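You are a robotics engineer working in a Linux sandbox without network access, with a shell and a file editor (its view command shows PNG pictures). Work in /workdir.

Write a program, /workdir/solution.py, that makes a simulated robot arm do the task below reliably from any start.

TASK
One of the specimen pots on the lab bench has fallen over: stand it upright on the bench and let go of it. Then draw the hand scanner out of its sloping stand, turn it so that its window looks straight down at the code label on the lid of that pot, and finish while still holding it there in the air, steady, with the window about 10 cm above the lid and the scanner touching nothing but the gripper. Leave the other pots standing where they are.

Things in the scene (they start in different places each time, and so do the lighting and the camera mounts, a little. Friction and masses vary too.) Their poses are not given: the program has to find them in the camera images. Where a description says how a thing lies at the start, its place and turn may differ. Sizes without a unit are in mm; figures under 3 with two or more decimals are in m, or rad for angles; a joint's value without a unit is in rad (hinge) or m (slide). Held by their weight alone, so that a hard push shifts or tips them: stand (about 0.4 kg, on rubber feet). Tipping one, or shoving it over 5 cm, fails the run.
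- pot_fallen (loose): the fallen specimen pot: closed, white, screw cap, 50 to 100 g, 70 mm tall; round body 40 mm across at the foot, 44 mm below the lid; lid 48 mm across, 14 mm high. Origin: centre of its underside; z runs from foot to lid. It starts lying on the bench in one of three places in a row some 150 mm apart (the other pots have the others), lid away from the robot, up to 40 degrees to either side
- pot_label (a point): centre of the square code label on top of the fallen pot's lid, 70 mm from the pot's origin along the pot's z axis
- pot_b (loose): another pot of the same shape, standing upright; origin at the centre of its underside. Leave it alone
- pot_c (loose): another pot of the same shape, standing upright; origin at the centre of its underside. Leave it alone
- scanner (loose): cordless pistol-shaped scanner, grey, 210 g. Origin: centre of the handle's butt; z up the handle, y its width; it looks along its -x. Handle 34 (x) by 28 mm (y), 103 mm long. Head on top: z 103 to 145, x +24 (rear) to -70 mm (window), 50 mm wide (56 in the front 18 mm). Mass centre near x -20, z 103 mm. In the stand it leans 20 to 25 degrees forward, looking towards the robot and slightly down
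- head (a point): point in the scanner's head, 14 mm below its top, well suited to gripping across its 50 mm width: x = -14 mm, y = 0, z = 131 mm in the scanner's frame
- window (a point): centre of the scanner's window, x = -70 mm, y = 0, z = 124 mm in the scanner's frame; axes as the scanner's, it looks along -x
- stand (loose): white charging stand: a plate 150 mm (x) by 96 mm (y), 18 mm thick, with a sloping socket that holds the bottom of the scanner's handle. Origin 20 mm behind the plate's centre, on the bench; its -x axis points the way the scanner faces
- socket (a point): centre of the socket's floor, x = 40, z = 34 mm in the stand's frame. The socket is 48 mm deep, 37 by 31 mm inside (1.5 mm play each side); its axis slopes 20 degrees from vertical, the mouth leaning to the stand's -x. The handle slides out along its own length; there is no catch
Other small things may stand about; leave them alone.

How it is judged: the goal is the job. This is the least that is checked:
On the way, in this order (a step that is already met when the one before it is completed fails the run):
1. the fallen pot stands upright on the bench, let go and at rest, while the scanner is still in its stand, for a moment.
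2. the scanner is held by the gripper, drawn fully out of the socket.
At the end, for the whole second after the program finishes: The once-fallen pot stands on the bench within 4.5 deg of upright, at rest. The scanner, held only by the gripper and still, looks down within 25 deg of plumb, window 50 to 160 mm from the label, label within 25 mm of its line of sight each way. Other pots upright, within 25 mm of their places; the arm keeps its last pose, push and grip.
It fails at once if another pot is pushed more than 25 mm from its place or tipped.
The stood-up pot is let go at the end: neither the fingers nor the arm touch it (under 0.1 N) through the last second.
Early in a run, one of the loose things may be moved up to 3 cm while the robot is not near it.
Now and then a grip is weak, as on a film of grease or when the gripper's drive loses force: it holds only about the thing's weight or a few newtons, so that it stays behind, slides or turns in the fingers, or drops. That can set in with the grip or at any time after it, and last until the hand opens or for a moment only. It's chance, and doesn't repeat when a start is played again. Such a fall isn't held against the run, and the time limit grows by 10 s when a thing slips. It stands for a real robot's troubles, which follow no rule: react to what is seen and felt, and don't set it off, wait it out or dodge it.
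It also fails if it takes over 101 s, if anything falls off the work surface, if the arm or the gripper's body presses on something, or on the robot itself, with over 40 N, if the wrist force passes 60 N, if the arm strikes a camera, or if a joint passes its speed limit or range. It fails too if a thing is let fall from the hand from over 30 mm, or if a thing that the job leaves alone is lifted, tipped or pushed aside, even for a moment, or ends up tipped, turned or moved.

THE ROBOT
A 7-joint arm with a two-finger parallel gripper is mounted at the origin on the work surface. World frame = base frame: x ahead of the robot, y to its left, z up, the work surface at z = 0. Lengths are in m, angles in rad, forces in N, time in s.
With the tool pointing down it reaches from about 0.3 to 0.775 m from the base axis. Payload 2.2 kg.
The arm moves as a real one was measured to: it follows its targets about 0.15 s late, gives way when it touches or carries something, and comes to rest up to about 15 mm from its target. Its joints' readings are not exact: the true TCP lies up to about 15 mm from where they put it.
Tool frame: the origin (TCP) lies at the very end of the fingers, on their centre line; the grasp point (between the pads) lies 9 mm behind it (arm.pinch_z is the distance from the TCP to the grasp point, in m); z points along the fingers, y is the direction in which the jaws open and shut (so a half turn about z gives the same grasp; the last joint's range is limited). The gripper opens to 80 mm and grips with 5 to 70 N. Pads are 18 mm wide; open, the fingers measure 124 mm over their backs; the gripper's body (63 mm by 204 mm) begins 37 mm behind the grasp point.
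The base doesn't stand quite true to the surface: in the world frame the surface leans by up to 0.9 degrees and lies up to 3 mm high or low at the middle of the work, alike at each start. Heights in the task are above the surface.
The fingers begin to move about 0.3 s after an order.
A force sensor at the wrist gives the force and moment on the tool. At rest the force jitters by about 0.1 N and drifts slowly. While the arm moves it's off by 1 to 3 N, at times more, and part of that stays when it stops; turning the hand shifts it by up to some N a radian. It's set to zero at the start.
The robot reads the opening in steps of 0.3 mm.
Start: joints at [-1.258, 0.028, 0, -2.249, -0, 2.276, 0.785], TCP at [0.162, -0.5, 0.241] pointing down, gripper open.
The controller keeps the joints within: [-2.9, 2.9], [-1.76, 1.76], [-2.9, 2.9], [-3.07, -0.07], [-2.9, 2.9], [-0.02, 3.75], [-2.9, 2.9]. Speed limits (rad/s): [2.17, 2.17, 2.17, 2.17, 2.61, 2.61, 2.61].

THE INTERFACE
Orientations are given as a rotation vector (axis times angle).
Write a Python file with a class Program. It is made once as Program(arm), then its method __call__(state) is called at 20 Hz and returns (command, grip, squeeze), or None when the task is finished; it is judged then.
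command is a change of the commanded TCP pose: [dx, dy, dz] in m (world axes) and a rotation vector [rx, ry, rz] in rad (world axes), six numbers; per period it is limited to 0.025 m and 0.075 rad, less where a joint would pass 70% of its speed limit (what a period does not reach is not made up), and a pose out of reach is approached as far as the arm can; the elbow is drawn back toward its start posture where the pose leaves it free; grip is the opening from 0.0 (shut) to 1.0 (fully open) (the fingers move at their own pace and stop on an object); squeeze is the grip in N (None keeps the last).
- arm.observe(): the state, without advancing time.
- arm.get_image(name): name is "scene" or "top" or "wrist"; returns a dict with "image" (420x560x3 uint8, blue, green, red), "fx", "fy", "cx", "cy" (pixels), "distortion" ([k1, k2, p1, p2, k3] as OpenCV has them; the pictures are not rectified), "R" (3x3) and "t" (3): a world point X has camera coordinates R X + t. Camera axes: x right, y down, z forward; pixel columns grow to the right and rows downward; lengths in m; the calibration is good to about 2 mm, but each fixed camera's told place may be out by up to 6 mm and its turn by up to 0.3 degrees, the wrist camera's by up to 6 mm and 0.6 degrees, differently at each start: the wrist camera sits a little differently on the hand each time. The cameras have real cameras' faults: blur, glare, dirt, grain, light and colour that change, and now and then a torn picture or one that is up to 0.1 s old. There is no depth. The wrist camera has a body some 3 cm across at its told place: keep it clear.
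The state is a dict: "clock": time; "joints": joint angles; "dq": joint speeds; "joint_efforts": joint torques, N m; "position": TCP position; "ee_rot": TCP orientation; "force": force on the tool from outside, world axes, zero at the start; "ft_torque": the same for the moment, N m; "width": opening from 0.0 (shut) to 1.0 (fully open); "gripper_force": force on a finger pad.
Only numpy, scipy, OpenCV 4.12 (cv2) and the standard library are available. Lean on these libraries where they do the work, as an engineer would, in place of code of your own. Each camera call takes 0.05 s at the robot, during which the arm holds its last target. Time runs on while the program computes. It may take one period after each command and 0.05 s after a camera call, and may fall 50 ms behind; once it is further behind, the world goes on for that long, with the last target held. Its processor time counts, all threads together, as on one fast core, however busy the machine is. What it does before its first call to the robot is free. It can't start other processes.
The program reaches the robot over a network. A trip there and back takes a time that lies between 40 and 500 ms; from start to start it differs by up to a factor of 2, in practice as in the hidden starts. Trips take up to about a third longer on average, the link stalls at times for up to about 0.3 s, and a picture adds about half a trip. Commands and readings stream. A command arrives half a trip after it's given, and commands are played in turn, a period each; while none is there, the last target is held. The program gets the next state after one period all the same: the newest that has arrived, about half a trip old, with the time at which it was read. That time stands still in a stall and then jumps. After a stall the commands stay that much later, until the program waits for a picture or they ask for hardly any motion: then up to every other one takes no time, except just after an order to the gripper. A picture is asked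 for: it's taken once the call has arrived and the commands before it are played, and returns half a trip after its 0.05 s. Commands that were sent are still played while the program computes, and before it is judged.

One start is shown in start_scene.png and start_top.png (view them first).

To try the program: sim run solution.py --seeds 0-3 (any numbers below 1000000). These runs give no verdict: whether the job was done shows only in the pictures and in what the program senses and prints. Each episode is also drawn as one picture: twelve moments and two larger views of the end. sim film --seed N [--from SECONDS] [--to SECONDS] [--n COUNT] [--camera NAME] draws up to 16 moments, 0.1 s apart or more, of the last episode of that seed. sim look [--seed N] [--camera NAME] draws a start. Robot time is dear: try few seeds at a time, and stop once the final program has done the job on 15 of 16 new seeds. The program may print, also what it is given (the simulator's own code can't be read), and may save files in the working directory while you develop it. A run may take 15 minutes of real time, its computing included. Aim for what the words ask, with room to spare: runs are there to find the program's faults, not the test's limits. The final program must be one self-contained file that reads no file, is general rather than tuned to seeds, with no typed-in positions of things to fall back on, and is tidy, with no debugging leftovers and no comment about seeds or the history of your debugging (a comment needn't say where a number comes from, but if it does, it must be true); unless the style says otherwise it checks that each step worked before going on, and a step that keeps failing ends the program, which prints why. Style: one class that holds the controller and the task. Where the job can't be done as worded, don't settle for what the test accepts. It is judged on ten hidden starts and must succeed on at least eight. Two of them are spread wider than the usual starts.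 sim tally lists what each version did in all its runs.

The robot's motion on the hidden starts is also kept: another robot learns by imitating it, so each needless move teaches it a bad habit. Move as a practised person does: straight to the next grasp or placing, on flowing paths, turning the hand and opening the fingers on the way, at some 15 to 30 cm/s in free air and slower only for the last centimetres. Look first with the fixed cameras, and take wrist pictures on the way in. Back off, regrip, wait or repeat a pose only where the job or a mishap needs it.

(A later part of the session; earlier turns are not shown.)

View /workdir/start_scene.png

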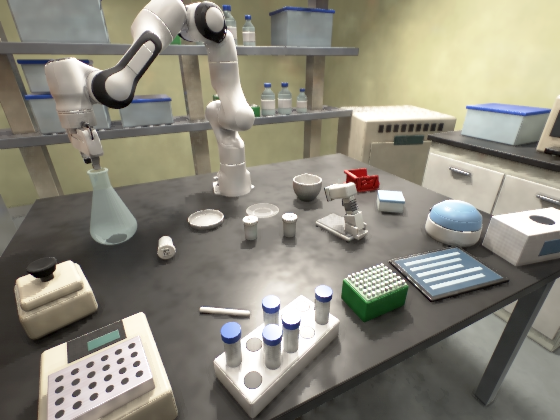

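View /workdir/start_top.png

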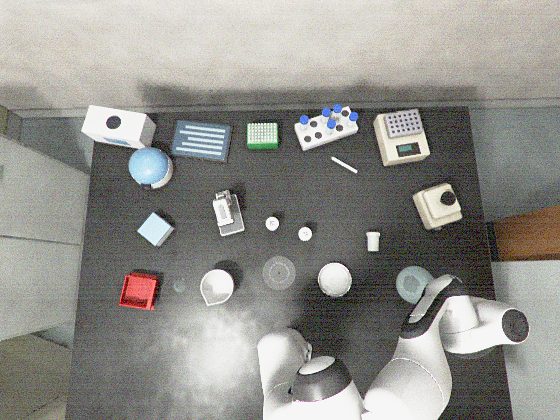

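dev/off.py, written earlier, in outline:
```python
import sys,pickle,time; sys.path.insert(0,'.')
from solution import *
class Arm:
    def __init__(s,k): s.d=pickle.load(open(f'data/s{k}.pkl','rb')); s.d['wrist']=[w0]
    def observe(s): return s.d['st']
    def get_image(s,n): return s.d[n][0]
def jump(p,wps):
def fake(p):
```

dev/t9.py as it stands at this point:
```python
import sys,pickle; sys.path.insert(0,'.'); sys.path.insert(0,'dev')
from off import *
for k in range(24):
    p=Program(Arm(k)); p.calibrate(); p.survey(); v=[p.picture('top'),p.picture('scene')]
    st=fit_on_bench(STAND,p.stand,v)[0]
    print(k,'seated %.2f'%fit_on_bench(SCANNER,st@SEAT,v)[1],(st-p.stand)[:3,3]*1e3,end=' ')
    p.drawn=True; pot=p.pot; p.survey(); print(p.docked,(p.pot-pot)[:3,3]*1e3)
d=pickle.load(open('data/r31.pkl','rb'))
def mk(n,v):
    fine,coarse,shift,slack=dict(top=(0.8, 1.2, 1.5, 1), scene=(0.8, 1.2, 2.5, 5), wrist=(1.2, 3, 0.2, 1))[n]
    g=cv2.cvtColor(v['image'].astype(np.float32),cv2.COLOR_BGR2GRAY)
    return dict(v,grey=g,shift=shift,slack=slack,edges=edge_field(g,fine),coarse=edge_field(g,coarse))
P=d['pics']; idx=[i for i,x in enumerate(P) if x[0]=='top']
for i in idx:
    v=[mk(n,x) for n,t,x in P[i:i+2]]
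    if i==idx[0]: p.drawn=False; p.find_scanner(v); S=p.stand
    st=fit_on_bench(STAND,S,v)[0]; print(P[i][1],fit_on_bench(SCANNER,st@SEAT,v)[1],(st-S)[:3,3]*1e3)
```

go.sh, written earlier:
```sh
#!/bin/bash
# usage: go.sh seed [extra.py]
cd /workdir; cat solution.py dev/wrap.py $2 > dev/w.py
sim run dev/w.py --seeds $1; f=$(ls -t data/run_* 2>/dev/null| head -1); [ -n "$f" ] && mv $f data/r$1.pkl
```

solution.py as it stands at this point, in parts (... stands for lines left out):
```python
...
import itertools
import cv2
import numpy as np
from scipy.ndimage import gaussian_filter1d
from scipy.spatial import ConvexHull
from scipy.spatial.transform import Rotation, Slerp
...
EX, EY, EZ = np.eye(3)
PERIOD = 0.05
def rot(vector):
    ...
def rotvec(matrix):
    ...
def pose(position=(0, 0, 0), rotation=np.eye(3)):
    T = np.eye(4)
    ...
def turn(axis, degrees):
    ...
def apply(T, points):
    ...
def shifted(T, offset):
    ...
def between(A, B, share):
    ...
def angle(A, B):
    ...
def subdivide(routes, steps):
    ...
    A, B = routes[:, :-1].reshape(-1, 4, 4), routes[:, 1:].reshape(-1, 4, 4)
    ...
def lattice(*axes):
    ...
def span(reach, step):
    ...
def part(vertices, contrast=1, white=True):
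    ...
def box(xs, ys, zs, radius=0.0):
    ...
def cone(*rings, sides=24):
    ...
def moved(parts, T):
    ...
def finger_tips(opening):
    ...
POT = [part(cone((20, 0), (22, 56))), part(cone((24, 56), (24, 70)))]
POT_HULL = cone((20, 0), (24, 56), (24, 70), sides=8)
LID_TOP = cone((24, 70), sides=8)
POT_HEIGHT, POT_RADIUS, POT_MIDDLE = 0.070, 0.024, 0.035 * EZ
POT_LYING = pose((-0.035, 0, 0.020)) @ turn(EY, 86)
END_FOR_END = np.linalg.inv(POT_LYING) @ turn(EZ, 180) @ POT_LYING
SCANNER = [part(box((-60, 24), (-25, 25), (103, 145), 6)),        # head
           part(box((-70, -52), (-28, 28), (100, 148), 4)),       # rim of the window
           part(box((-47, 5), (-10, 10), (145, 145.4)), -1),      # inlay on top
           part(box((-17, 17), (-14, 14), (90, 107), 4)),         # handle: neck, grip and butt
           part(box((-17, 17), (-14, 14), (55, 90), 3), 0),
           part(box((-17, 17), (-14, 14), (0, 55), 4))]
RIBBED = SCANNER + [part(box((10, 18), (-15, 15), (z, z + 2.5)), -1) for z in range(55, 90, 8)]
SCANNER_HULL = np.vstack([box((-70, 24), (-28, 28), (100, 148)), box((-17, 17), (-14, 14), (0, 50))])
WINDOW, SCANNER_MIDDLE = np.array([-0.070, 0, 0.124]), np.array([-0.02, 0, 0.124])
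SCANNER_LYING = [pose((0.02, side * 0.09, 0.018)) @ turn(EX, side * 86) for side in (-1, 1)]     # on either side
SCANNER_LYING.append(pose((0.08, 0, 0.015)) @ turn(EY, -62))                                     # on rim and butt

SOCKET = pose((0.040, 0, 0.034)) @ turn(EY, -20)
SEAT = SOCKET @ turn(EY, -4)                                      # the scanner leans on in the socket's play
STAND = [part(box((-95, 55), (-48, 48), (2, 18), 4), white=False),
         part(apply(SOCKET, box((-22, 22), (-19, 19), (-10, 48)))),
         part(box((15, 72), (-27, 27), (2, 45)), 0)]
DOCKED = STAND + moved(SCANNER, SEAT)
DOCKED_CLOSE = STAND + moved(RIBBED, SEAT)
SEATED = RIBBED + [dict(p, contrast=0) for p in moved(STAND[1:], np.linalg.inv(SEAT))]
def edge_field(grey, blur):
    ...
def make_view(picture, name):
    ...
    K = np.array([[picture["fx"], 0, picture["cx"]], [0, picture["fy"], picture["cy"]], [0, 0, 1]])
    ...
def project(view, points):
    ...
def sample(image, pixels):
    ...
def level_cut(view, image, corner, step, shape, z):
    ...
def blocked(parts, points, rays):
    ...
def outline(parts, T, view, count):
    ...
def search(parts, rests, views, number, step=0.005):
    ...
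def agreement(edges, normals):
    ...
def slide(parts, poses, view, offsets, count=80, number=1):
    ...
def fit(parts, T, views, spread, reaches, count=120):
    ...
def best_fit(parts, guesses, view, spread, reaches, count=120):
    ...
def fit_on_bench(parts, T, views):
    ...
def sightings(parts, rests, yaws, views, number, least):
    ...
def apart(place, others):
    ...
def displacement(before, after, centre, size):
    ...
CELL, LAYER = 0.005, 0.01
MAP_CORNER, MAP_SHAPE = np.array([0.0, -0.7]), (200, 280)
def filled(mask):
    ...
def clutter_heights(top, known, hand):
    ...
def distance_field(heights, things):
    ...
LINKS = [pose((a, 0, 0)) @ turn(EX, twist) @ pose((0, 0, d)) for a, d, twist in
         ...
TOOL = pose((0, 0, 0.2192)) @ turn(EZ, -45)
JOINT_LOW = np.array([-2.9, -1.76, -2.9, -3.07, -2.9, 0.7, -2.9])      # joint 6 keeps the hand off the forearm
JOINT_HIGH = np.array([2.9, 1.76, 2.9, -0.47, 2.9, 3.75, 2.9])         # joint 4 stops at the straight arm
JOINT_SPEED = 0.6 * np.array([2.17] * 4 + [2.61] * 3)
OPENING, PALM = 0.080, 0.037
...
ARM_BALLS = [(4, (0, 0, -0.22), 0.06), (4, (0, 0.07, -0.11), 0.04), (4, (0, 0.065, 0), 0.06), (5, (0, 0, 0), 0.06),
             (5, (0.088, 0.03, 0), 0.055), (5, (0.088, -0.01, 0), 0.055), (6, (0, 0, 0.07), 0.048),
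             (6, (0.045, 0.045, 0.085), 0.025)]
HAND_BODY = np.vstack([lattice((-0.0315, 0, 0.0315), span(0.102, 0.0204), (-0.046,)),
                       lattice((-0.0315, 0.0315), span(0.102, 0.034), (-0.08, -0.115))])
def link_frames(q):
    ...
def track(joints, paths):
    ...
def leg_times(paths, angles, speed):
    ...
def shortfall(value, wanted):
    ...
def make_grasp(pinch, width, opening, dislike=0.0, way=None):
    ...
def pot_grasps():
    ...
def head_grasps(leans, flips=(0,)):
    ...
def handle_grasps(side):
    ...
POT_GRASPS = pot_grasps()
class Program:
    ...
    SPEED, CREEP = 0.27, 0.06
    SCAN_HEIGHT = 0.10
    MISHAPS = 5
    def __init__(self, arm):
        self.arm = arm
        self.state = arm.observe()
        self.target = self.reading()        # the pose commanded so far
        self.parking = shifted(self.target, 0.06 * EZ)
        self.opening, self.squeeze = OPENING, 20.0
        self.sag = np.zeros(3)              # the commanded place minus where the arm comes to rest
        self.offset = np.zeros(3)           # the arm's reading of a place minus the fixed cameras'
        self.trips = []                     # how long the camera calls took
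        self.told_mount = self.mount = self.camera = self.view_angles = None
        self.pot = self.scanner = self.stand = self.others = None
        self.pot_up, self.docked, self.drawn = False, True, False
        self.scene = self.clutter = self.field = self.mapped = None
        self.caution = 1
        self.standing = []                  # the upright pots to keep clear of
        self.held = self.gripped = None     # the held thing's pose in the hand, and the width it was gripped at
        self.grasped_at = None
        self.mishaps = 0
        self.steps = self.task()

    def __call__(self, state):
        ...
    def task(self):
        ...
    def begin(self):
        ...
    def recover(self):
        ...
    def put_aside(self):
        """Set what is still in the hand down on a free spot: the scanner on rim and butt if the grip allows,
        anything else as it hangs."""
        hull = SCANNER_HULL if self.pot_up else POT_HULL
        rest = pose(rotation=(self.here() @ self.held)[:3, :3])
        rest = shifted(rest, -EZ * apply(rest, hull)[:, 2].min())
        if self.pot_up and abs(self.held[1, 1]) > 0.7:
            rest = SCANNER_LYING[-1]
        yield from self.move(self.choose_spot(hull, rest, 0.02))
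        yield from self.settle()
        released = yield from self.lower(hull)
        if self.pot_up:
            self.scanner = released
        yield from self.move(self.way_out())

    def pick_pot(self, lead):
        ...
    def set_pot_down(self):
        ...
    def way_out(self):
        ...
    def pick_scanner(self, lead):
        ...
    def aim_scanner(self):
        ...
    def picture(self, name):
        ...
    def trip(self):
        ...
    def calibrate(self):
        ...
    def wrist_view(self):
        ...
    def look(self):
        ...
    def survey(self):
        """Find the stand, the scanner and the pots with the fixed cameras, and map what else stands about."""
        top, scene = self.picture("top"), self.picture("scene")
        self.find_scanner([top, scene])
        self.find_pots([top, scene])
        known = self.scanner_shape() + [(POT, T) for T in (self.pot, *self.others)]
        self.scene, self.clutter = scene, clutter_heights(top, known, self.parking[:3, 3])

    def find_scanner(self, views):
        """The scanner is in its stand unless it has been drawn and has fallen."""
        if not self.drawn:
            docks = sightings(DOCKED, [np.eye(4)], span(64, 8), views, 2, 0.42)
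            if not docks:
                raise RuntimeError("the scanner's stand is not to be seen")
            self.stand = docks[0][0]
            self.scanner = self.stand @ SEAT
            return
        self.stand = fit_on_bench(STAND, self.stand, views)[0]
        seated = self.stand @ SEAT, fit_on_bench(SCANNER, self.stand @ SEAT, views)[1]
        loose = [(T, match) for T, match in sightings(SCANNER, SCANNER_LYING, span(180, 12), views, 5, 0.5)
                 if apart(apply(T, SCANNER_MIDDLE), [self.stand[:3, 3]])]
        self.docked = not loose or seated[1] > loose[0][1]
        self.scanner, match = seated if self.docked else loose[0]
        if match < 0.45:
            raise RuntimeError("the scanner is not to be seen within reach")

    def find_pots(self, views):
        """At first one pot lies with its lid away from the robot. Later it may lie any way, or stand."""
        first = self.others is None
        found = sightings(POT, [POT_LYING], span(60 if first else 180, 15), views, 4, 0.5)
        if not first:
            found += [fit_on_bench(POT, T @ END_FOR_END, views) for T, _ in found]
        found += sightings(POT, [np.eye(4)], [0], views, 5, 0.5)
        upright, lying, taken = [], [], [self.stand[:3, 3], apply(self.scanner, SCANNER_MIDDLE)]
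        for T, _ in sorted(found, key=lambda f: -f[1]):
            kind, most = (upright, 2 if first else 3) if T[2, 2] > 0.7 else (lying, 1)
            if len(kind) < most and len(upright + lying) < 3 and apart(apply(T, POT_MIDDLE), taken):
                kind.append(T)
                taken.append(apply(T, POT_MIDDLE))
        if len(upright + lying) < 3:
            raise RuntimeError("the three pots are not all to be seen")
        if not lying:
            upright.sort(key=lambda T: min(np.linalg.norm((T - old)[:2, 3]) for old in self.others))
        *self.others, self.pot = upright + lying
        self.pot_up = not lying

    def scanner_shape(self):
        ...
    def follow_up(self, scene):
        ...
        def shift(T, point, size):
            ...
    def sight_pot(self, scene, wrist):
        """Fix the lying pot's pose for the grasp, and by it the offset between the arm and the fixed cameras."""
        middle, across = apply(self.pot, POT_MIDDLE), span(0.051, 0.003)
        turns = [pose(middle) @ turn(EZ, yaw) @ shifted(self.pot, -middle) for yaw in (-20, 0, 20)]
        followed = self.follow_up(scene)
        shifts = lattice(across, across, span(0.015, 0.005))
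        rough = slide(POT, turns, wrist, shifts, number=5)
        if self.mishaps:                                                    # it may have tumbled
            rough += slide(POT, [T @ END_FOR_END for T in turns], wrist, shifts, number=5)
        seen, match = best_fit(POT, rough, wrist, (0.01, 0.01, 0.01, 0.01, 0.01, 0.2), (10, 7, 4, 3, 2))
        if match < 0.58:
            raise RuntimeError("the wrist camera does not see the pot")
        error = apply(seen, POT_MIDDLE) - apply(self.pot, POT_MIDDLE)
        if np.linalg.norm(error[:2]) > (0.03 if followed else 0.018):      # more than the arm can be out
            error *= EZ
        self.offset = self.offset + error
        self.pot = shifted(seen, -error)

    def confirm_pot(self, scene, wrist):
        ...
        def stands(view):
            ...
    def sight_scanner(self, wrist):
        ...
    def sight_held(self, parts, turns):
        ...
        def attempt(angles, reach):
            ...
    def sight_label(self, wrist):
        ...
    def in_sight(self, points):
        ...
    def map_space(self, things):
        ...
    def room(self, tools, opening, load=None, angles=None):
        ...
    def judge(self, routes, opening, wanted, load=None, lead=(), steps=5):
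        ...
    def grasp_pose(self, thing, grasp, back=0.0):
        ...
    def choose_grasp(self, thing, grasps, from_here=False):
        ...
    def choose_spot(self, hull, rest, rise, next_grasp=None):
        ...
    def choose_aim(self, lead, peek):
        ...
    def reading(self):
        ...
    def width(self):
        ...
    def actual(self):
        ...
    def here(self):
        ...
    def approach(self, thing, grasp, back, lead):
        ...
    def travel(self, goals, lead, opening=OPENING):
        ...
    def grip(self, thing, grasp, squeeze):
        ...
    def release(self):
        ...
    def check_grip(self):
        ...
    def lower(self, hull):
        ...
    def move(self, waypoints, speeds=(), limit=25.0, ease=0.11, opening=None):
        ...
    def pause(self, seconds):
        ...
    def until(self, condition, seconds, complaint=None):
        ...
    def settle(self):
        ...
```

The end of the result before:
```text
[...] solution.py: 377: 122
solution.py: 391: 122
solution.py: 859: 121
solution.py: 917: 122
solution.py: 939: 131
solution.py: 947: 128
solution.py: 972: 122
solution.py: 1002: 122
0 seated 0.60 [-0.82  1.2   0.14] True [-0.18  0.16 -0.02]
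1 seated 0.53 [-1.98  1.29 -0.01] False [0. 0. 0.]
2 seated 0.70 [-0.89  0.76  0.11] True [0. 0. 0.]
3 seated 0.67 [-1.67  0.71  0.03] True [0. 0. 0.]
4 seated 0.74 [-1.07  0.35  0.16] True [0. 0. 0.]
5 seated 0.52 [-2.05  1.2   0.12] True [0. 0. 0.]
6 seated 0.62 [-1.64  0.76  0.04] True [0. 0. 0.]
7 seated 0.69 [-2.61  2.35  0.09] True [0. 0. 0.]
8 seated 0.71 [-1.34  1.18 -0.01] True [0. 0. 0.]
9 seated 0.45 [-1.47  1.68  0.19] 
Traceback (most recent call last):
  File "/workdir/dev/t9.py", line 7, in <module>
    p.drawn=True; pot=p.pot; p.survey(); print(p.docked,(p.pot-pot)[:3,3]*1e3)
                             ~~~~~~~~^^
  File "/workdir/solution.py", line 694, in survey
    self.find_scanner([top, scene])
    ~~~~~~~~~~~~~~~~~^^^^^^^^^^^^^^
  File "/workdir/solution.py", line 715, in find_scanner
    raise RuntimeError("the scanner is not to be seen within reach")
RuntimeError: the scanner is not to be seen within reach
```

```bash
cd /workdir && python - <<'E'
s=open('solution.py').read()
a=s.index("    def find_scanner(self"); b=s.index("    def find_pots(self")
s=s[:a]+'''    def find_scanner(self, views):
        """Once drawn, the scanner is in its stand only if the two match nearly as well as they did before."""
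        least = 0.8 * self.dock_match if self.drawn else 0.42
        docks = sightings(DOCKED, [np.eye(4)], span(64, 8), views, 2, least)
        self.docked = bool(docks)
        if docks:
            self.stand, self.dock_match = docks[0]
            self.scanner = self.stand @ SEAT
            return
        if not self.drawn:
            raise RuntimeError("the scanner's stand is not to be seen")
        self.stand = fit_on_bench(STAND, self.stand, views)[0]
        loose = [T for T, _ in sightings(SCANNER, SCANNER_LYING, span(180, 12), views, 5, 0.5)
                 if apart(apply(T, SCANNER_MIDDLE), [self.stand[:3, 3]])]
        if not loose:
            raise RuntimeError("the scanner is not to be seen within reach")
        self.scanner = loose[0]

'''+s[b:]
s=s.replace("        self.pot = self.scanner = self.stand = self.others = None\n","        self.pot = self.scanner = self.stand = self.others = self.dock_match = None\n")
open('solution.py','w').write(s)
E
f(){ (echo "FAULTS=$2"; cat dev/inj.py) > dev/x.py; dev/go.sh $1 dev/x.py; }; f 35 "{1:('open',0.0,0.6),3:('open',0.0,0.6)}"
```

```text
seed 35: ran (56.43 s, 2.32 s of it while the program computed)
  peaks (forces smoothed over 0.04 s; joint_speed as a share of its limit): {'wrist_N': 6.68, 'joint_speed': 0.61}
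  printed:
    0.78 survey pot [562.2 -64.7] up False docked True stand [563.9 130.3] trip 0.26 [[0.8, 0.42], [0.87, 0.63, 0.54], [0.82, 0.77, 0.57, 0.54, 0.52]] scanner [601.1 115.8  34. ] [ -4.5 -23.7 -21. ]
    1.02 grasp w43 o74 dis 0.0 cost 0.6 room 31
    5.05 pot offset [  5.  -10.1   5.2] m 0.68 moved [17.4 -4.9 -0. ]
    5.05 grasp w43 o74 dis 0.0 cost 0.4 room 21
    8.03 closed w 42.3 g 25 err [-0.   0.3  0.5] F [ 0.2  0.5 -0.6]
    8.03 spot [ 527.8 -283.2] cost 2.1 room 41
    8.51 WEAK 12.3
    9.3 s: the thing slipped out of the fingers
    13.68 survey pot [583.7 -74.2] up False docked True stand [564.1 130.2] trip 0.29 [[0.79, 0.42], [0.86, 0.65, 0.63, 0.59], [0.82, 0.76, 0.56, 0.55, 0.51]] scanner [601.4 115.8  34. ] [ -4.4 -23.7 -20.8]
    13.68 grasp w43 o74 dis 0.0 cost 0.4 room 33
    18.1 s: the wrist camera does not see the pot
    22.04 survey pot [583.7 -74.2] up False docked True stand [564.  130.3] trip 0.27 [[0.8, 0.42], [0.87, 0.64, 0.63, 0.57], [0.82, 0.76, 0.57, 0.55, 0.51]] scanner [601.3 115.9  34. ] [ -4.4 -23.7 -20.8]
    22.04 grasp w43 o74 dis 0.0 cost 0.3 room 33
    26.47 pot offset [  3.5 -10.1   5.3] m 0.61 moved [-0.3  0.5 -0.1]
    26.47 grasp w43 o74 dis 0.0 cost 0.4 room 25
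    29.60 closed w 42.0 g 25 err [0.3 0.3 0.1] F [ 0.4  0.2 -0.5]
    29.60 spot [ 527.9 -282.8] cost 2.1 room 41
    29.60 firm 25.0
    32.67 held pinch [-2.6 -0.  41. ] -> [-0.7 -0.1 37.4] [ 0.1 -0.5  0.1] [0.79] sag [-1.8  1.8  5.3]
    34.77 lowered; touch z -4.4 tilt 1.1
    34.77 grasp w50 o80 dis 0.0 cost 0.2 room 64
    38.67 scanner d [ 0.   0.8 -1.3] seat [-0.7  0.7 -0.2] [ 0.3  0.2 -0. ] m 0.71
    41.70 closed w 49.0 g 60 err [-1.3 -0.   0.3] F [-0.3  0.2  2.8]
    41.70 aim cost 4.7 room 22
    42.29 WEAK 0.0
    43.0 s: the thing slipped out of the fingers
    44.19 grasp w50 o80 dis 0.0 cost 0.2 room 63
    46.21 scanner d [-0.   1.1  0.8] seat [-1.6  0.6 -0.4] [ 0.2  0.5 -0. ] m 0.71
    49.22 closed w 49.3 g 60 err [-3.3 -0.5 -0.4] F [0.3 0.3 0.3]
    49.22 aim cost 5.0 room 21
    49.22 firm 59.7
    52.38 held pinch [ -2.6  -0.1 126. ] -> [ -3.5   0.  123.2] [ 0.6  0.3 -0.5] [0.67, 0.67] sag [ 3.5 -1.3  5.4]
    52.38 label True [ 9.7 -1.3 -0.1] m 0.82
    52.38 aim cost 4.8 room 98
    54.21 held pinch [ -3.5   0.  123.2] -> [ -3.3   0.  123.3] [ 0.2  0.3 -0.2] [0.71] sag [-0.2  2.8  4.3]
    54.21 end
seed 35 drawn, picture: /workdir/pics/film_45_35.png
1 run
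```

```bash
cd /workdir && cat dev/show.py; python dev/show.py 35
```

View /workdir/pics/z.png

```text
import sys,pickle; sys.path.insert(0,'.')
from solution import *
t=[]
for s in sys.argv[1:]:
  d=pickle.load(open(f'data/r{s}.pkl','rb'))
  F=d['fits'][1:]; F=[f for i,f in enumerate(F) if i+1==len(F) or F[i+1][4]['image'] is not f[4]['image']]
  for parts,T0,T,m,v in F:
    im=v['image'].copy()
    for q in project(v,apply(T,outline(parts,T,v,200)[0])): cv2.circle(im,tuple(np.rint(q).astype(int)),1,(0,0,255),-1)
    cv2.putText(im,f'{s} {m[0]:.2f}',(5,25),0,.8,(0,0,255),2); t.append(im[:,60:500])
while len(t)%4: t.append(t[0]*0)
im=np.vstack([np.hstack(t[i:i+4]) for i in range(0,len(t),4)])
cv2.imwrite('pics/z.png',im)
```

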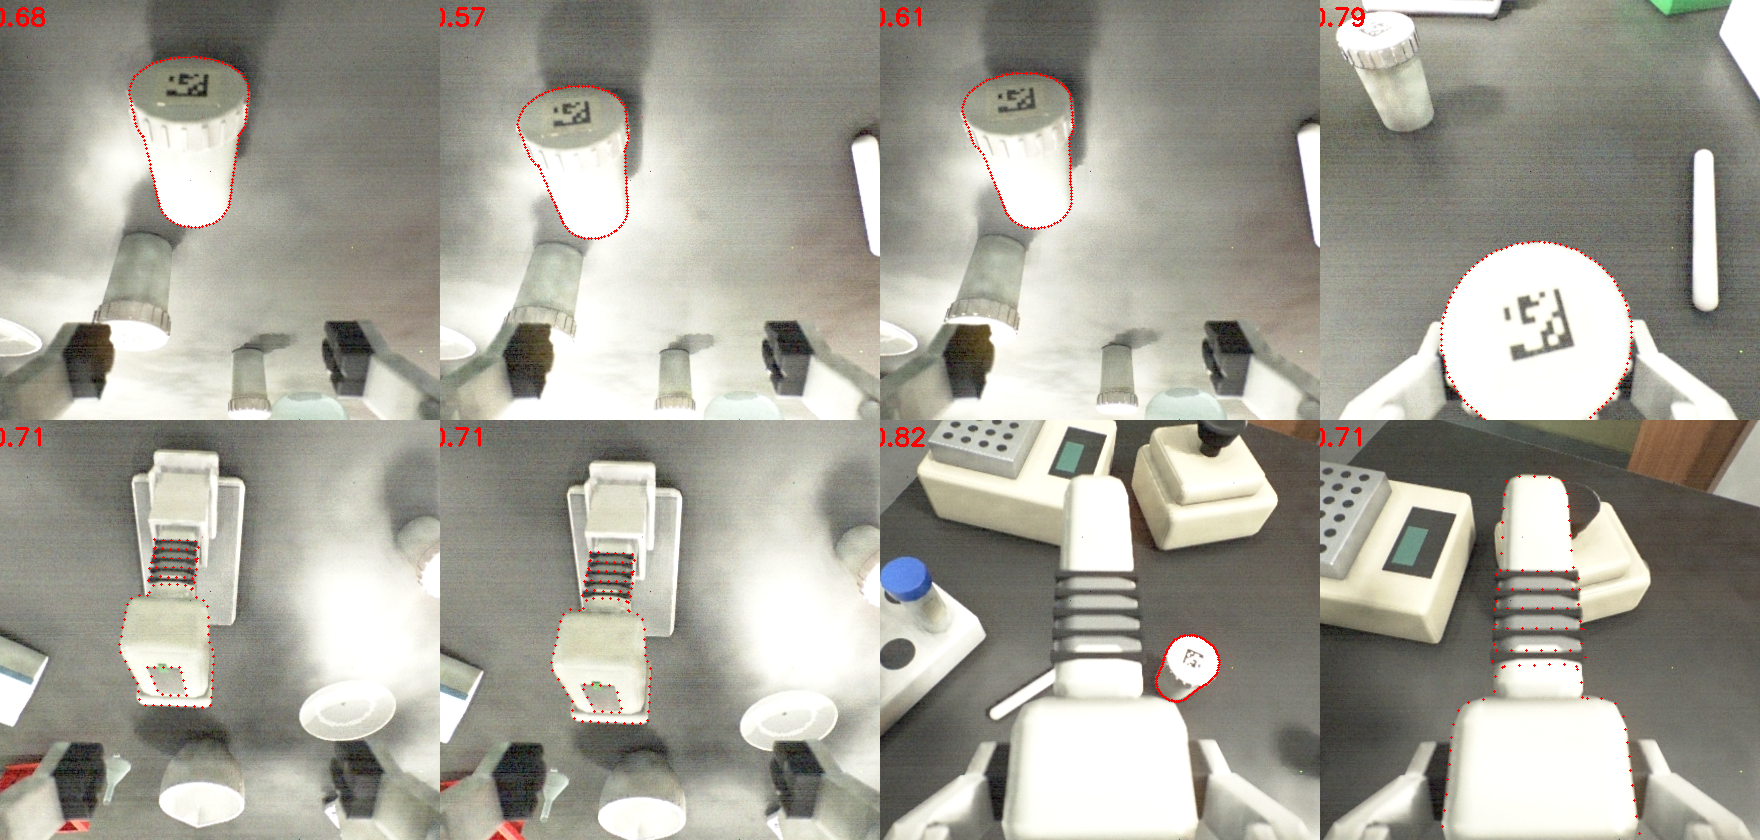

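```bash
cd /workdir && sed -i 's/if match < 0.58:/if match < 0.48:/' solution.py && f(){ (echo "FAULTS=$2"; cat dev/inj.py) > dev/x.py; dev/go.sh $1 dev/x.py; }; f 36 "{2:('open',1.6,0.5)}"; f 37 "{2:('open',1.25,0.5)}"
```

```text
seed 36: ran (57.78 s, 1.96 s of it while the program computed)
  peaks (forces smoothed over 0.04 s; joint_speed as a share of its limit): {'wrist_N': 9.37, 'joint_speed': 0.67}
  printed:
    0.88 survey pot [ 466.8 -263.5] up False docked True stand [629.5 238.7] trip 0.31 [[0.82], [0.89, 0.62, 0.61, 0.58], [0.88, 0.83, 0.62, 0.58, 0.57]] scanner [669.2 234.4  34. ] [ -1.3 -24.   -6.1]
    1.18 grasp w43 o74 dis 0.0 cost 0.4 room 45
    4.40 pot offset [  1.7 -11.7   1.7] m 0.91 moved [ 0.2  0.6 -0.5]
    4.40 grasp w43 o74 dis 0.0 cost 0.4 room 27
    7.62 closed w 42.3 g 25 err [0.7 0.1 1. ] F [ 0.1  0.2 -0.3]
    7.62 spot [ 580.3 -144.4] cost 5.2 room 23
    11.32 held pinch [-3.5  0.  41.3] -> [-3.7  0.5 41.4] [0.4 2.2 0. ] [0.82] sag [-2.3 -0.2  3.6]
    13.42 lowered; touch z -0.5 tilt 1.8
    13.42 grasp w50 o80 dis 0.0 cost 0.2 room 64
    17.24 scanner d [5.  1.1 5.7] seat [-0.6  0.2 -0.3] [ 0.   0.1 -0. ] m 0.82
    20.37 closed w 49.3 g 60 err [-1.  -0.9  0.8] F [0.1 0.6 1. ]
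    20.37 aim cost 4.6 room 22
    22.58 WEAK 0.0
    23.3 s: the thing slipped out of the fingers
    27.96 survey pot [644.3  12.5] up False docked False stand [635.7 241.3] trip 0.34 [[0.76, 0.57, 0.54], [0.88, 0.77, 0.74, 0.71], [0.88, 0.84, 0.61, 0.6, 0.55]] scanner [655.8 120.7  18. ] [-68.5 -62.8  67.3]
    27.96 grasp w43 o74 dis 0.8 cost 1.9 room 14
    33.23 pot offset [ 5.  -9.3  5.8] m 0.90 moved [-0.1  0.4 -0.3]
    33.23 grasp w43 o74 dis 0.8 cost 1.8 room 14
    36.52 closed w 42.0 g 25 err [ 0.7  0.2 -0.1] F [-0.1  0.3  0.1]
    36.52 spot [595.   37.5] cost 6.6 room 20
    36.52 firm 24.9
    40.12 held pinch [-0.  -0.  39.8] -> [ 2.9  0.1 39. ] [0.  2.2 0.7] [0.76] sag [-1.9 -1.1  3.7]
    41.96 lowered; touch z -3.0 tilt 1.8
    41.96 grasp w34 o60 dis 2.0 cost 6.0 room 7
    45.19 scanner d [-3.2  2.7 -7.3] seat [ -23.6 -115.9  -23.1] [-46.7 -46.1  82.5] m 0.72
    48.33 closed w 33.1 g 60 err [-0.4  1.3  0.7] F [-0.2  0.1 -0.5]
    48.33 aim cost 4.1 room 58
    53.73 held pinch [  0.  -11.   66.5] -> [ 0.3 -5.9 65.5] [ 0.3 -0.   0.7] [0.68, 0.68] sag [-2.1  0.8  3.6]
    53.73 label False [0. 0. 0.] m 0.68
    53.73 aim cost 0.6 room 67
    55.28 held pinch [ 0.3 -5.9 65.5] -> [ 0.5 -5.7 65.7] [ 0.3 -0.3  0.2] [0.7, 0.7] sag [-5.5 -1.7  7.3]
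    55.28 label False [0. 0. 0.] m 0.70
    55.28 end
seed 36 drawn, picture: /workdir/pics/film_46_36.png
1 run
seed 37: ran (63.78 s, 4.86 s of it while the program computed)
  peaks (forces smoothed over 0.04 s; joint_speed as a share of its limit): {'wrist_N': 10.92, 'joint_speed': 0.62}
  printed:
    0.93 survey pot [ 456.6 -243.9] up False docked True stand [527.2 209.7] trip 0.33 [[0.7], [0.87, 0.64, 0.62, 0.6], [0.85, 0.83, 0.59, 0.55]] scanner [567.2 208.7  34. ] [ -0.3 -24.   -1.4]
    1.40 grasp w43 o74 dis 0.0 cost 0.4 room 45
    4.62 pot offset [ -3.4 -14.1   2.2] m 0.88 moved [ 0.1  0.6 -0.5]
    4.62 grasp w43 o74 dis 0.0 cost 0.4 room 55
    7.87 closed w 42.3 g 25 err [-0.3  0.3  0.4] F [ 0.2 -0.2 -0.3]
    7.87 spot [470.5 -90.7] cost 2.4 room 45
    11.27 held pinch [-2.9  0.  40.4] -> [-4.5  0.2 40.6] [0.4 2.7 0.2] [0.82] sag [-0.6  0.5  4.2]
    13.53 lowered; touch z -3.8 tilt 3.9
    13.53 grasp w50 o80 dis 0.0 cost 0.2 room 64
    17.27 scanner d [5.2 2.  1.5] seat [-0.9  0.7 -0.4] [0.3 0.3 0.1] m 0.71
    20.51 closed w 49.3 g 59 err [-1.2 -0.6  0.4] F [-0.2 -0.5  2.6]
    20.51 aim cost 2.9 room 32
    22.38 WEAK 0.0
    23.1 s: the thing slipped out of the fingers
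    28.32 survey pot [ 475.2 -101.5] up True docked False stand [533.1 213.3] trip 0.35 [[0.52], [0.67, 0.66, 0.65, 0.58], [0.86, 0.85, 0.82, 0.69]] scanner [ 498.2 -522.5   18.1] [63.4 70.7 75.8]
    28.32 grasp w34 o60 dis 1.3 cost 0.3 room 21
    32.52 scanner d [0. 0. 0.] seat [ -74.5 -736.3   -0.9] [84.  88.4 64.7] m 0.37
    32.5 s: the wrist camera does not see the scanner
    35.74 survey pot [ 475.2 -101.5] up True docked False stand [532.9 213.8] trip 0.38 [[0.53], [0.67, 0.66, 0.65, 0.58], [0.86, 0.85, 0.82, 0.69, 0.56]] scanner [ 498.2 -522.5   18.1] [63.4 70.7 75.8]
    35.74 grasp w34 o60 dis 1.0 cost 0.4 room 21
    39.62 scanner d [0. 0. 0.] seat [ -74.5 -736.8   -0.8] [84.  88.4 64.7] m 0.44
    39.6 s: the wrist camera does not see the scanner
    42.82 survey pot [ 475.2 -101.5] up True docked False stand [532.8 214. ] trip 0.38 [[0.53], [0.67, 0.66, 0.65, 0.62], [0.86, 0.85, 0.82, 0.69, 0.56]] scanner [ 498.2 -522.5   18.1] [63.4 70.7 75.8]
    42.82 grasp w34 o60 dis 1.3 cost 0.3 room 21
    46.80 scanner d [0. 0. 0.] seat [ -75.2 -736.9   -0.4] [84.  88.3 64.6] m 0.36
    46.8 s: the wrist camera does not see the scanner
    50.13 survey pot [ 475.2 -101.5] up True docked False stand [532.8 214. ] trip 0.38 [[0.53], [0.67, 0.66, 0.65, 0.62], [0.86, 0.85, 0.82, 0.69, 0.56]] scanner [ 498.2 -522.5   18.1] [63.4 70.7 75.8]
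    50.13 grasp w34 o60 dis 1.0 cost 0.4 room 21
    53.96 scanner d [0. 0. 0.] seat [ -75.4 -736.9   -0.3] [84.  88.3 64.6] m 0.45
    54.0 s: the wrist camera does not see the scanner
    57.17 survey pot [ 475.2 -101.5] up True docked False stand [532.8 214. ] trip 0.38 [[0.53], [0.67, 0.67, 0.65, 0.58], [0.86, 0.85, 0.82, 0.69, 0.56]] scanner [ 498.2 -522.5   18.1] [63.4 70.7 75.8]
    57.17 grasp w34 o60 dis 0.3 cost 0.3 room 21
    61.22 scanner d [0. 0. 0.] seat [ -75.3 -737.    -0.2] [84.  88.3 64.6] m 0.45
    61.2 s: the wrist camera does not see the scanner
    Giving up: too many steps went wrong.
    61.22 end
seed 37 drawn, picture: /workdir/pics/film_47_37.png
1 run
```

View /workdir/pics/film_46_36.png

View /workdir/pics/film_47_37.png

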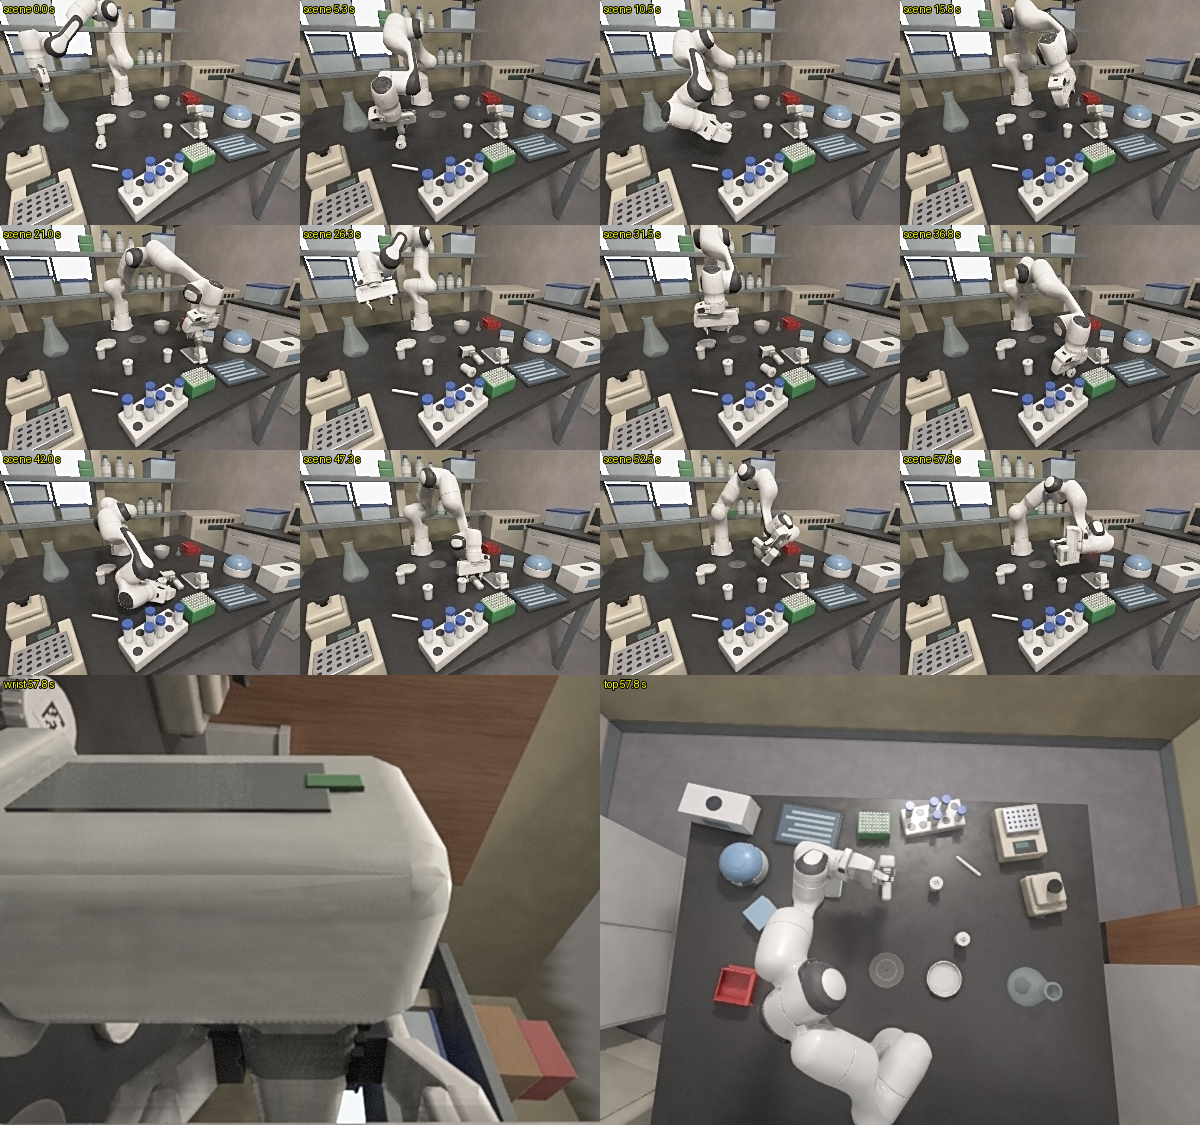

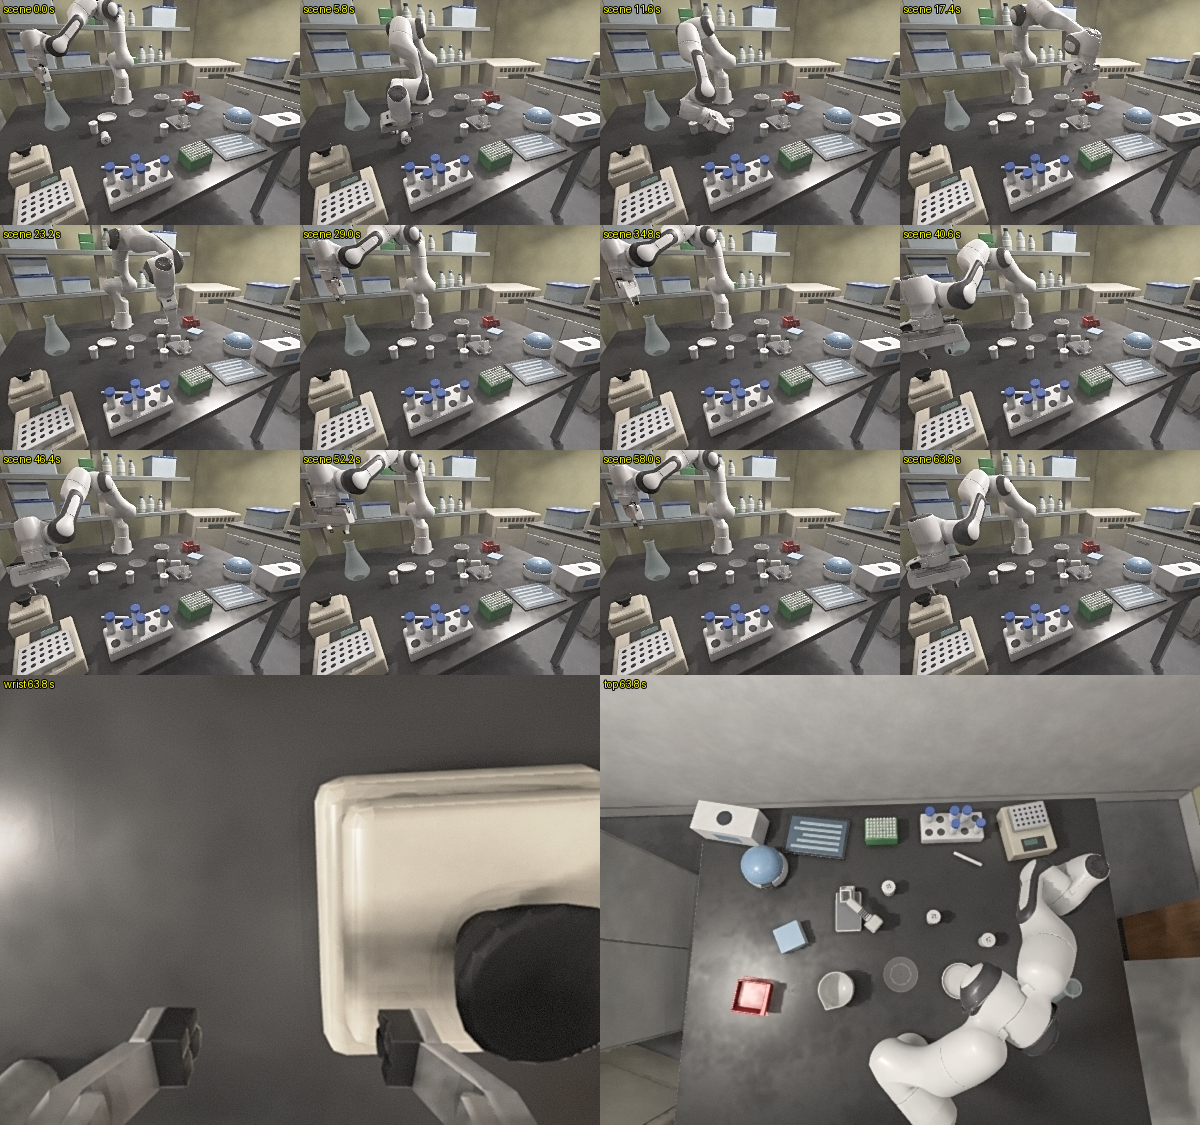

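```bash
cd /workdir && python - <<'E'
s=open('solution.py').read()
s=s.replace('''SCANNER_LYING = [pose((0.02, side * 0.09, 0.018)) @ turn(EX, side * 86) for side in (-1, 1)]     # on either side
SCANNER_LYING.append(pose((0.08, 0, 0.015)) @ turn(EY, -62))                                     # on rim and butt
''','''ON_RIM_AND_BUTT = pose((0.08, 0, 0.015)) @ turn(EY, -62)
SCANNER_LYING = [ON_RIM_AND_BUTT, pose((0.08, 0, 0.034)) @ turn(EY, -71),     # the butt may rest on the stand's plate
                 *(pose((0.02, side * 0.09, 0.018)) @ turn(EX, side * 86) for side in (-1, 1))]
''')
s=s.replace("rest = SCANNER_LYING[-1]","rest = ON_RIM_AND_BUTT")
s=s.replace('''            self.scanner = self.stand @ SEAT
            return
''','''            self.scanner, self.top = self.stand @ SEAT, views[0]
            return
''')
s=s.replace('''        loose = [T for T, _ in sightings(SCANNER, SCANNER_LYING, span(180, 12), views, 5, 0.5)
                 if apart(apply(T, SCANNER_MIDDLE), [self.stand[:3, 3]])]
        if not loose:
            raise RuntimeError("the scanner is not to be seen within reach")
        self.scanner = loose[0]
''','''        for T, _ in sightings(SCANNER, SCANNER_LYING, span(180, 12), views, 10, 0.5):
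            middle = apply(T, SCANNER_MIDDLE)
            there_before = displacement(views[0], self.top, middle, 0.04)
            if there_before is None or np.linalg.norm(there_before) > 0.005:
                self.scanner = T
                return
        raise RuntimeError("the scanner is not to be seen within reach")
''')
s=s.replace("self.scene = self.clutter = self.field","self.top = self.scene = self.clutter = self.field")
s=s.replace('''        if not lying:
            upright.sort(''','''        if not first and any(apart(old[:3, 3], [T[:3, 3] for T in upright]) for old in self.others):
            raise RuntimeError("one of the other pots no longer stands in its place")
        if not lying:
            upright.sort(''')
open('solution.py','w').write(s)
E
cat > dev/t9.py <<'E'
import sys,pickle; sys.path.insert(0,'.'); sys.path.insert(0,'dev')
from off import *
def mk(n,v):
    fine,coarse,shift,slack=dict(top=(0.8, 1.2, 1.5, 1), scene=(0.8, 1.2, 2.5, 5), wrist=(1.2, 3, 0.2, 1))[n]
    g=cv2.cvtColor(v['image'].astype(np.float32),cv2.COLOR_BGR2GRAY)
    return dict(v,grey=g,shift=shift,slack=slack,edges=edge_field(g,fine),coarse=edge_field(g,coarse))
for r in (31,36,37):
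  d=pickle.load(open(f'data/r{r}.pkl','rb')); p=Program(Arm(0))
  P=d['pics']; idx=[i for i,x in enumerate(P[:-1]) if x[0]=='top' and P[i+1][0]=='scene']
  for i in idx:
    q=[mk(n,x) for n,t,x in P[i:i+2]]; v=list(q); p.picture=lambda n:q.pop(0)
    p.drawn=P[i][1]>(20 if r!=31 else 30); t=time.process_time()
    try: p.survey(); print(r,P[i][1],p.docked,p.scanner[:3,3],np.degrees(rotvec(p.scanner[:3,:3])),time.process_time()-t)
    except RuntimeError as e: print(r,P[i][1],e)
  print([(T[:2,3],round(m,2),displacement(v[0],p.top,apply(T,SCANNER_MIDDLE),.04)) for T,m in sightings(SCANNER, SCANNER_LYING, span(180, 12), v, 10, 0.4)])
E
python dev/t9.py
```

```text
31 0.5417 True [0.57 0.28 0.03] [ -4.53 -23.71 -21.3 ] 0.31771402800000015
31 15.9417 True [0.57 0.27 0.03] [ -4.54 -23.71 -21.39] 0.401013168
31 44.5667 the scanner is not to be seen within reach
31 46.825 the scanner is not to be seen within reach
31 57.3 the scanner is not to be seen within reach
31 67.4417 the scanner is not to be seen within reach
[(array([0.37, 0.13]), np.float64(0.49), None), (array([ 0.52, -0.55]), np.float64(0.49), array([0., 0., 0.])), (array([0.34, 0.56]), np.float64(0.48), array([0., 0., 0.])), (array([0.53, 0.34]), np.float64(0.47), array([0., 0., 0.])), (array([0.5 , 0.38]), np.float64(0.46), array([0., 0., 0.])), (array([0.44, 0.3 ]), np.float64(0.46), None), (array([0.3 , 0.49]), np.float64(0.45), array([0., 0., 0.])), (array([0.56, 0.16]), np.float64(0.44), None), (array([ 0.48, -0.47]), np.float64(0.43), array([0., 0., 0.])), (array([ 0.5 , -0.52]), np.float64(0.43), array([0., 0., 0.]))]
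36 0.5667 True [0.67 0.23 0.03] [ -1.29 -23.98  -6.07] 0.4783649660000009
36 27.55 one of the other pots no longer stands in its place
[(array([0.66, 0.12]), np.float64(0.76), None), (array([0.65, 0.12]), np.float64(0.57), None), (array([0.56, 0.43]), np.float64(0.54), array([0., 0., 0.])), (array([ 0.39, -0.24]), np.float64(0.54), array([0., 0., 0.])), (array([0.36, 0.54]), np.float64(0.5), array([0., 0., 0.])), (array([0.55, 0.22]), np.float64(0.48), None), (array([ 0.63, -0.49]), np.float64(0.47), array([0., 0., 0.])), (array([0.4 , 0.61]), np.float64(0.47), array([0., 0., 0.])), (array([0.81, 0.24]), np.float64(0.46), None), (array([0.44, 0.19]), np.float64(0.45), None)]
37 0.5917 True [0.57 0.21 0.03] [ -0.29 -24.    -1.36] 0.44230438299999975
37 28.0083 the scanner is not to be seen within reach
37 35.3667 the scanner is not to be seen within reach
37 42.45 the scanner is not to be seen within reach
37 49.75 the scanner is not to be seen within reach
37 56.8167 the scanner is not to be seen within reach
[(array([ 0.5 , -0.52]), np.float64(0.53), array([0., 0., 0.])), (array([ 0.64, -0.5 ]), np.float64(0.52), array([0., 0., 0.])), (array([0.53, 0.19]), np.float64(0.49), None), (array([0.58, 0.06]), np.float64(0.48), None), (array([0.36, 0.51]), np.float64(0.48), array([0., 0., 0.])), (array([0.44, 0.18]), np.float64(0.47), array([-0.01, -0.  ,  0.  ])), (array([ 0.34, -0.17]), np.float64(0.47), array([0., 0., 0.])), (array([ 0.33, -0.31]), np.float64(0.43), array([0., 0., 0.])), (array([0.41, 0.24]), np.float64(0.42), None)]
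```

```bash
cd /workdir && sed -i 's/span(180, 12), views, 10, 0.5)/span(180, 12), views, 10, 0.45)/' solution.py && f(){ (echo "FAULTS=$2"; cat dev/inj.py) > dev/x.py; dev/go.sh $1 dev/x.py; }; f 37 "{2:('open',1.25,0.5)}"; python dev/show.py 37
```

View /workdir/pics/z.png

```text
seed 37: ran (73.17 s, 5.9 s of it while the program computed)
  peaks (forces smoothed over 0.04 s; joint_speed as a share of its limit): {'wrist_N': 9.5, 'joint_speed': 0.62}
  printed:
    0.93 survey pot [ 456.6 -243.9] up False docked True stand [527.2 209.7] trip 0.33 [[0.7], [0.87, 0.64, 0.62, 0.6], [0.85, 0.83, 0.59, 0.55]] scanner [567.2 208.7  34. ] [ -0.3 -24.   -1.4]
    1.18 grasp w43 o74 dis 0.0 cost 0.4 room 45
    4.38 pot offset [ -3.4 -14.    2.1] m 0.88 moved [ 0.1  0.6 -0.5]
    4.38 grasp w43 o74 dis 0.0 cost 0.4 room 55
    7.63 closed w 42.3 g 25 err [-0.2  0.3  0.4] F [ 0.3 -0.4 -0.2]
    7.63 spot [470.5 -90.7] cost 2.5 room 45
    11.02 held pinch [-2.9  0.  40.5] -> [-4.3  0.2 40.3] [0.4 2.8 0.2] [0.81] sag [-0.6  0.5  4.2]
    13.11 lowered; touch z -3.1 tilt 4.0
    13.11 grasp w50 o80 dis 0.0 cost 0.2 room 64
    16.77 scanner d [5.2 2.  1.7] seat [-0.9  0.8 -0.3] [0.3 0.3 0.1] m 0.71
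    19.90 closed w 49.3 g 60 err [-1.1 -0.7  0.7] F [ 0.3 -0.3  2.3]
    19.90 aim cost 2.9 room 32
    21.76 WEAK 0.1
    22.4 s: the thing slipped out of the fingers
    27.75 survey pot [ 475.2 -101.7] up True docked False stand [532.9 213.7] trip 0.35 [[0.53, 0.52, 0.5, 0.48, 0.47, 0.47], [0.68, 0.67, 0.65, 0.62], [0.86, 0.85, 0.83, 0.7, 0.57]] scanner [542.1 193.9  33.9] [ 27.  -67.3  37.9]
    27.75 grasp w50 o80 dis 0.0 cost 0.2 room 49
    32.80 scanner d [0. 0. 0.] seat [-28.  -20.4  10.3] [ 34.7 -43.7  29.5] m 0.41
    32.8 s: the wrist camera does not see the scanner
    36.94 survey pot [ 475.2 -101.7] up True docked False stand [532.6 214.4] trip 0.35 [[0.52, 0.52, 0.5, 0.48, 0.48, 0.47], [0.67, 0.66, 0.65, 0.58], [0.85, 0.85, 0.82, 0.7, 0.57]] scanner [542.1 193.9  33.9] [ 27.  -67.3  37.9]
    36.94 grasp w50 o80 dis 0.0 cost 0.3 room 49
    42.15 scanner d [0. 0. 0.] seat [-27.8 -21.1  10.2] [ 34.7 -43.7  29.5] m 0.40
    42.1 s: the wrist camera does not see the scanner
    46.35 survey pot [ 475.2 -101.7] up True docked False stand [532.5 214.5] trip 0.35 [[0.52, 0.52, 0.5, 0.48, 0.47, 0.46], [0.67, 0.67, 0.65, 0.58], [0.86, 0.85, 0.82, 0.7, 0.58]] scanner [542.1 193.8  33.9] [ 27.  -67.3  37.9]
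    46.35 grasp w50 o80 dis 0.0 cost 0.3 room 49
    51.58 scanner d [0. 0. 0.] seat [-27.7 -21.2  10.2] [ 34.6 -43.7  29.5] m 0.40
    51.6 s: the wrist camera does not see the scanner
    55.81 survey pot [ 475.2 -101.8] up True docked False stand [532.5 214.6] trip 0.37 [[0.52, 0.52, 0.5, 0.48, 0.47, 0.47], [0.67, 0.67, 0.65, 0.62], [0.85, 0.85, 0.82, 0.7, 0.57]] scanner [542.2 193.9  33.9] [ 27.  -67.3  37.9]
    55.81 grasp w50 o80 dis 0.0 cost 0.3 room 49
    61.42 scanner d [0. 0. 0.] seat [-27.6 -21.2  10.2] [ 34.6 -43.7  29.4] m 0.39
    61.4 s: the wrist camera does not see the scanner
    65.72 survey pot [ 475.2 -101.8] up True docked False stand [532.5 214.6] trip 0.37 [[0.52, 0.52, 0.5, 0.48, 0.47, 0.47, 0.46], [0.67, 0.66, 0.65, 0.58], [0.86, 0.85, 0.82, 0.7, 0.57]] scanner [542.2 194.   33.9] [ 27.1 -67.3  37.9]
    65.72 grasp w50 o80 dis 0.0 cost 0.3 room 49
    70.67 scanner d [0. 0. 0.] seat [-27.6 -21.2  10.3] [ 34.6 -43.7  29.4] m 0.39
    70.7 s: the wrist camera does not see the scanner
    Giving up: too many steps went wrong.
    70.67 end
seed 37 drawn, picture: /workdir/pics/film_48_37.png
1 run
```

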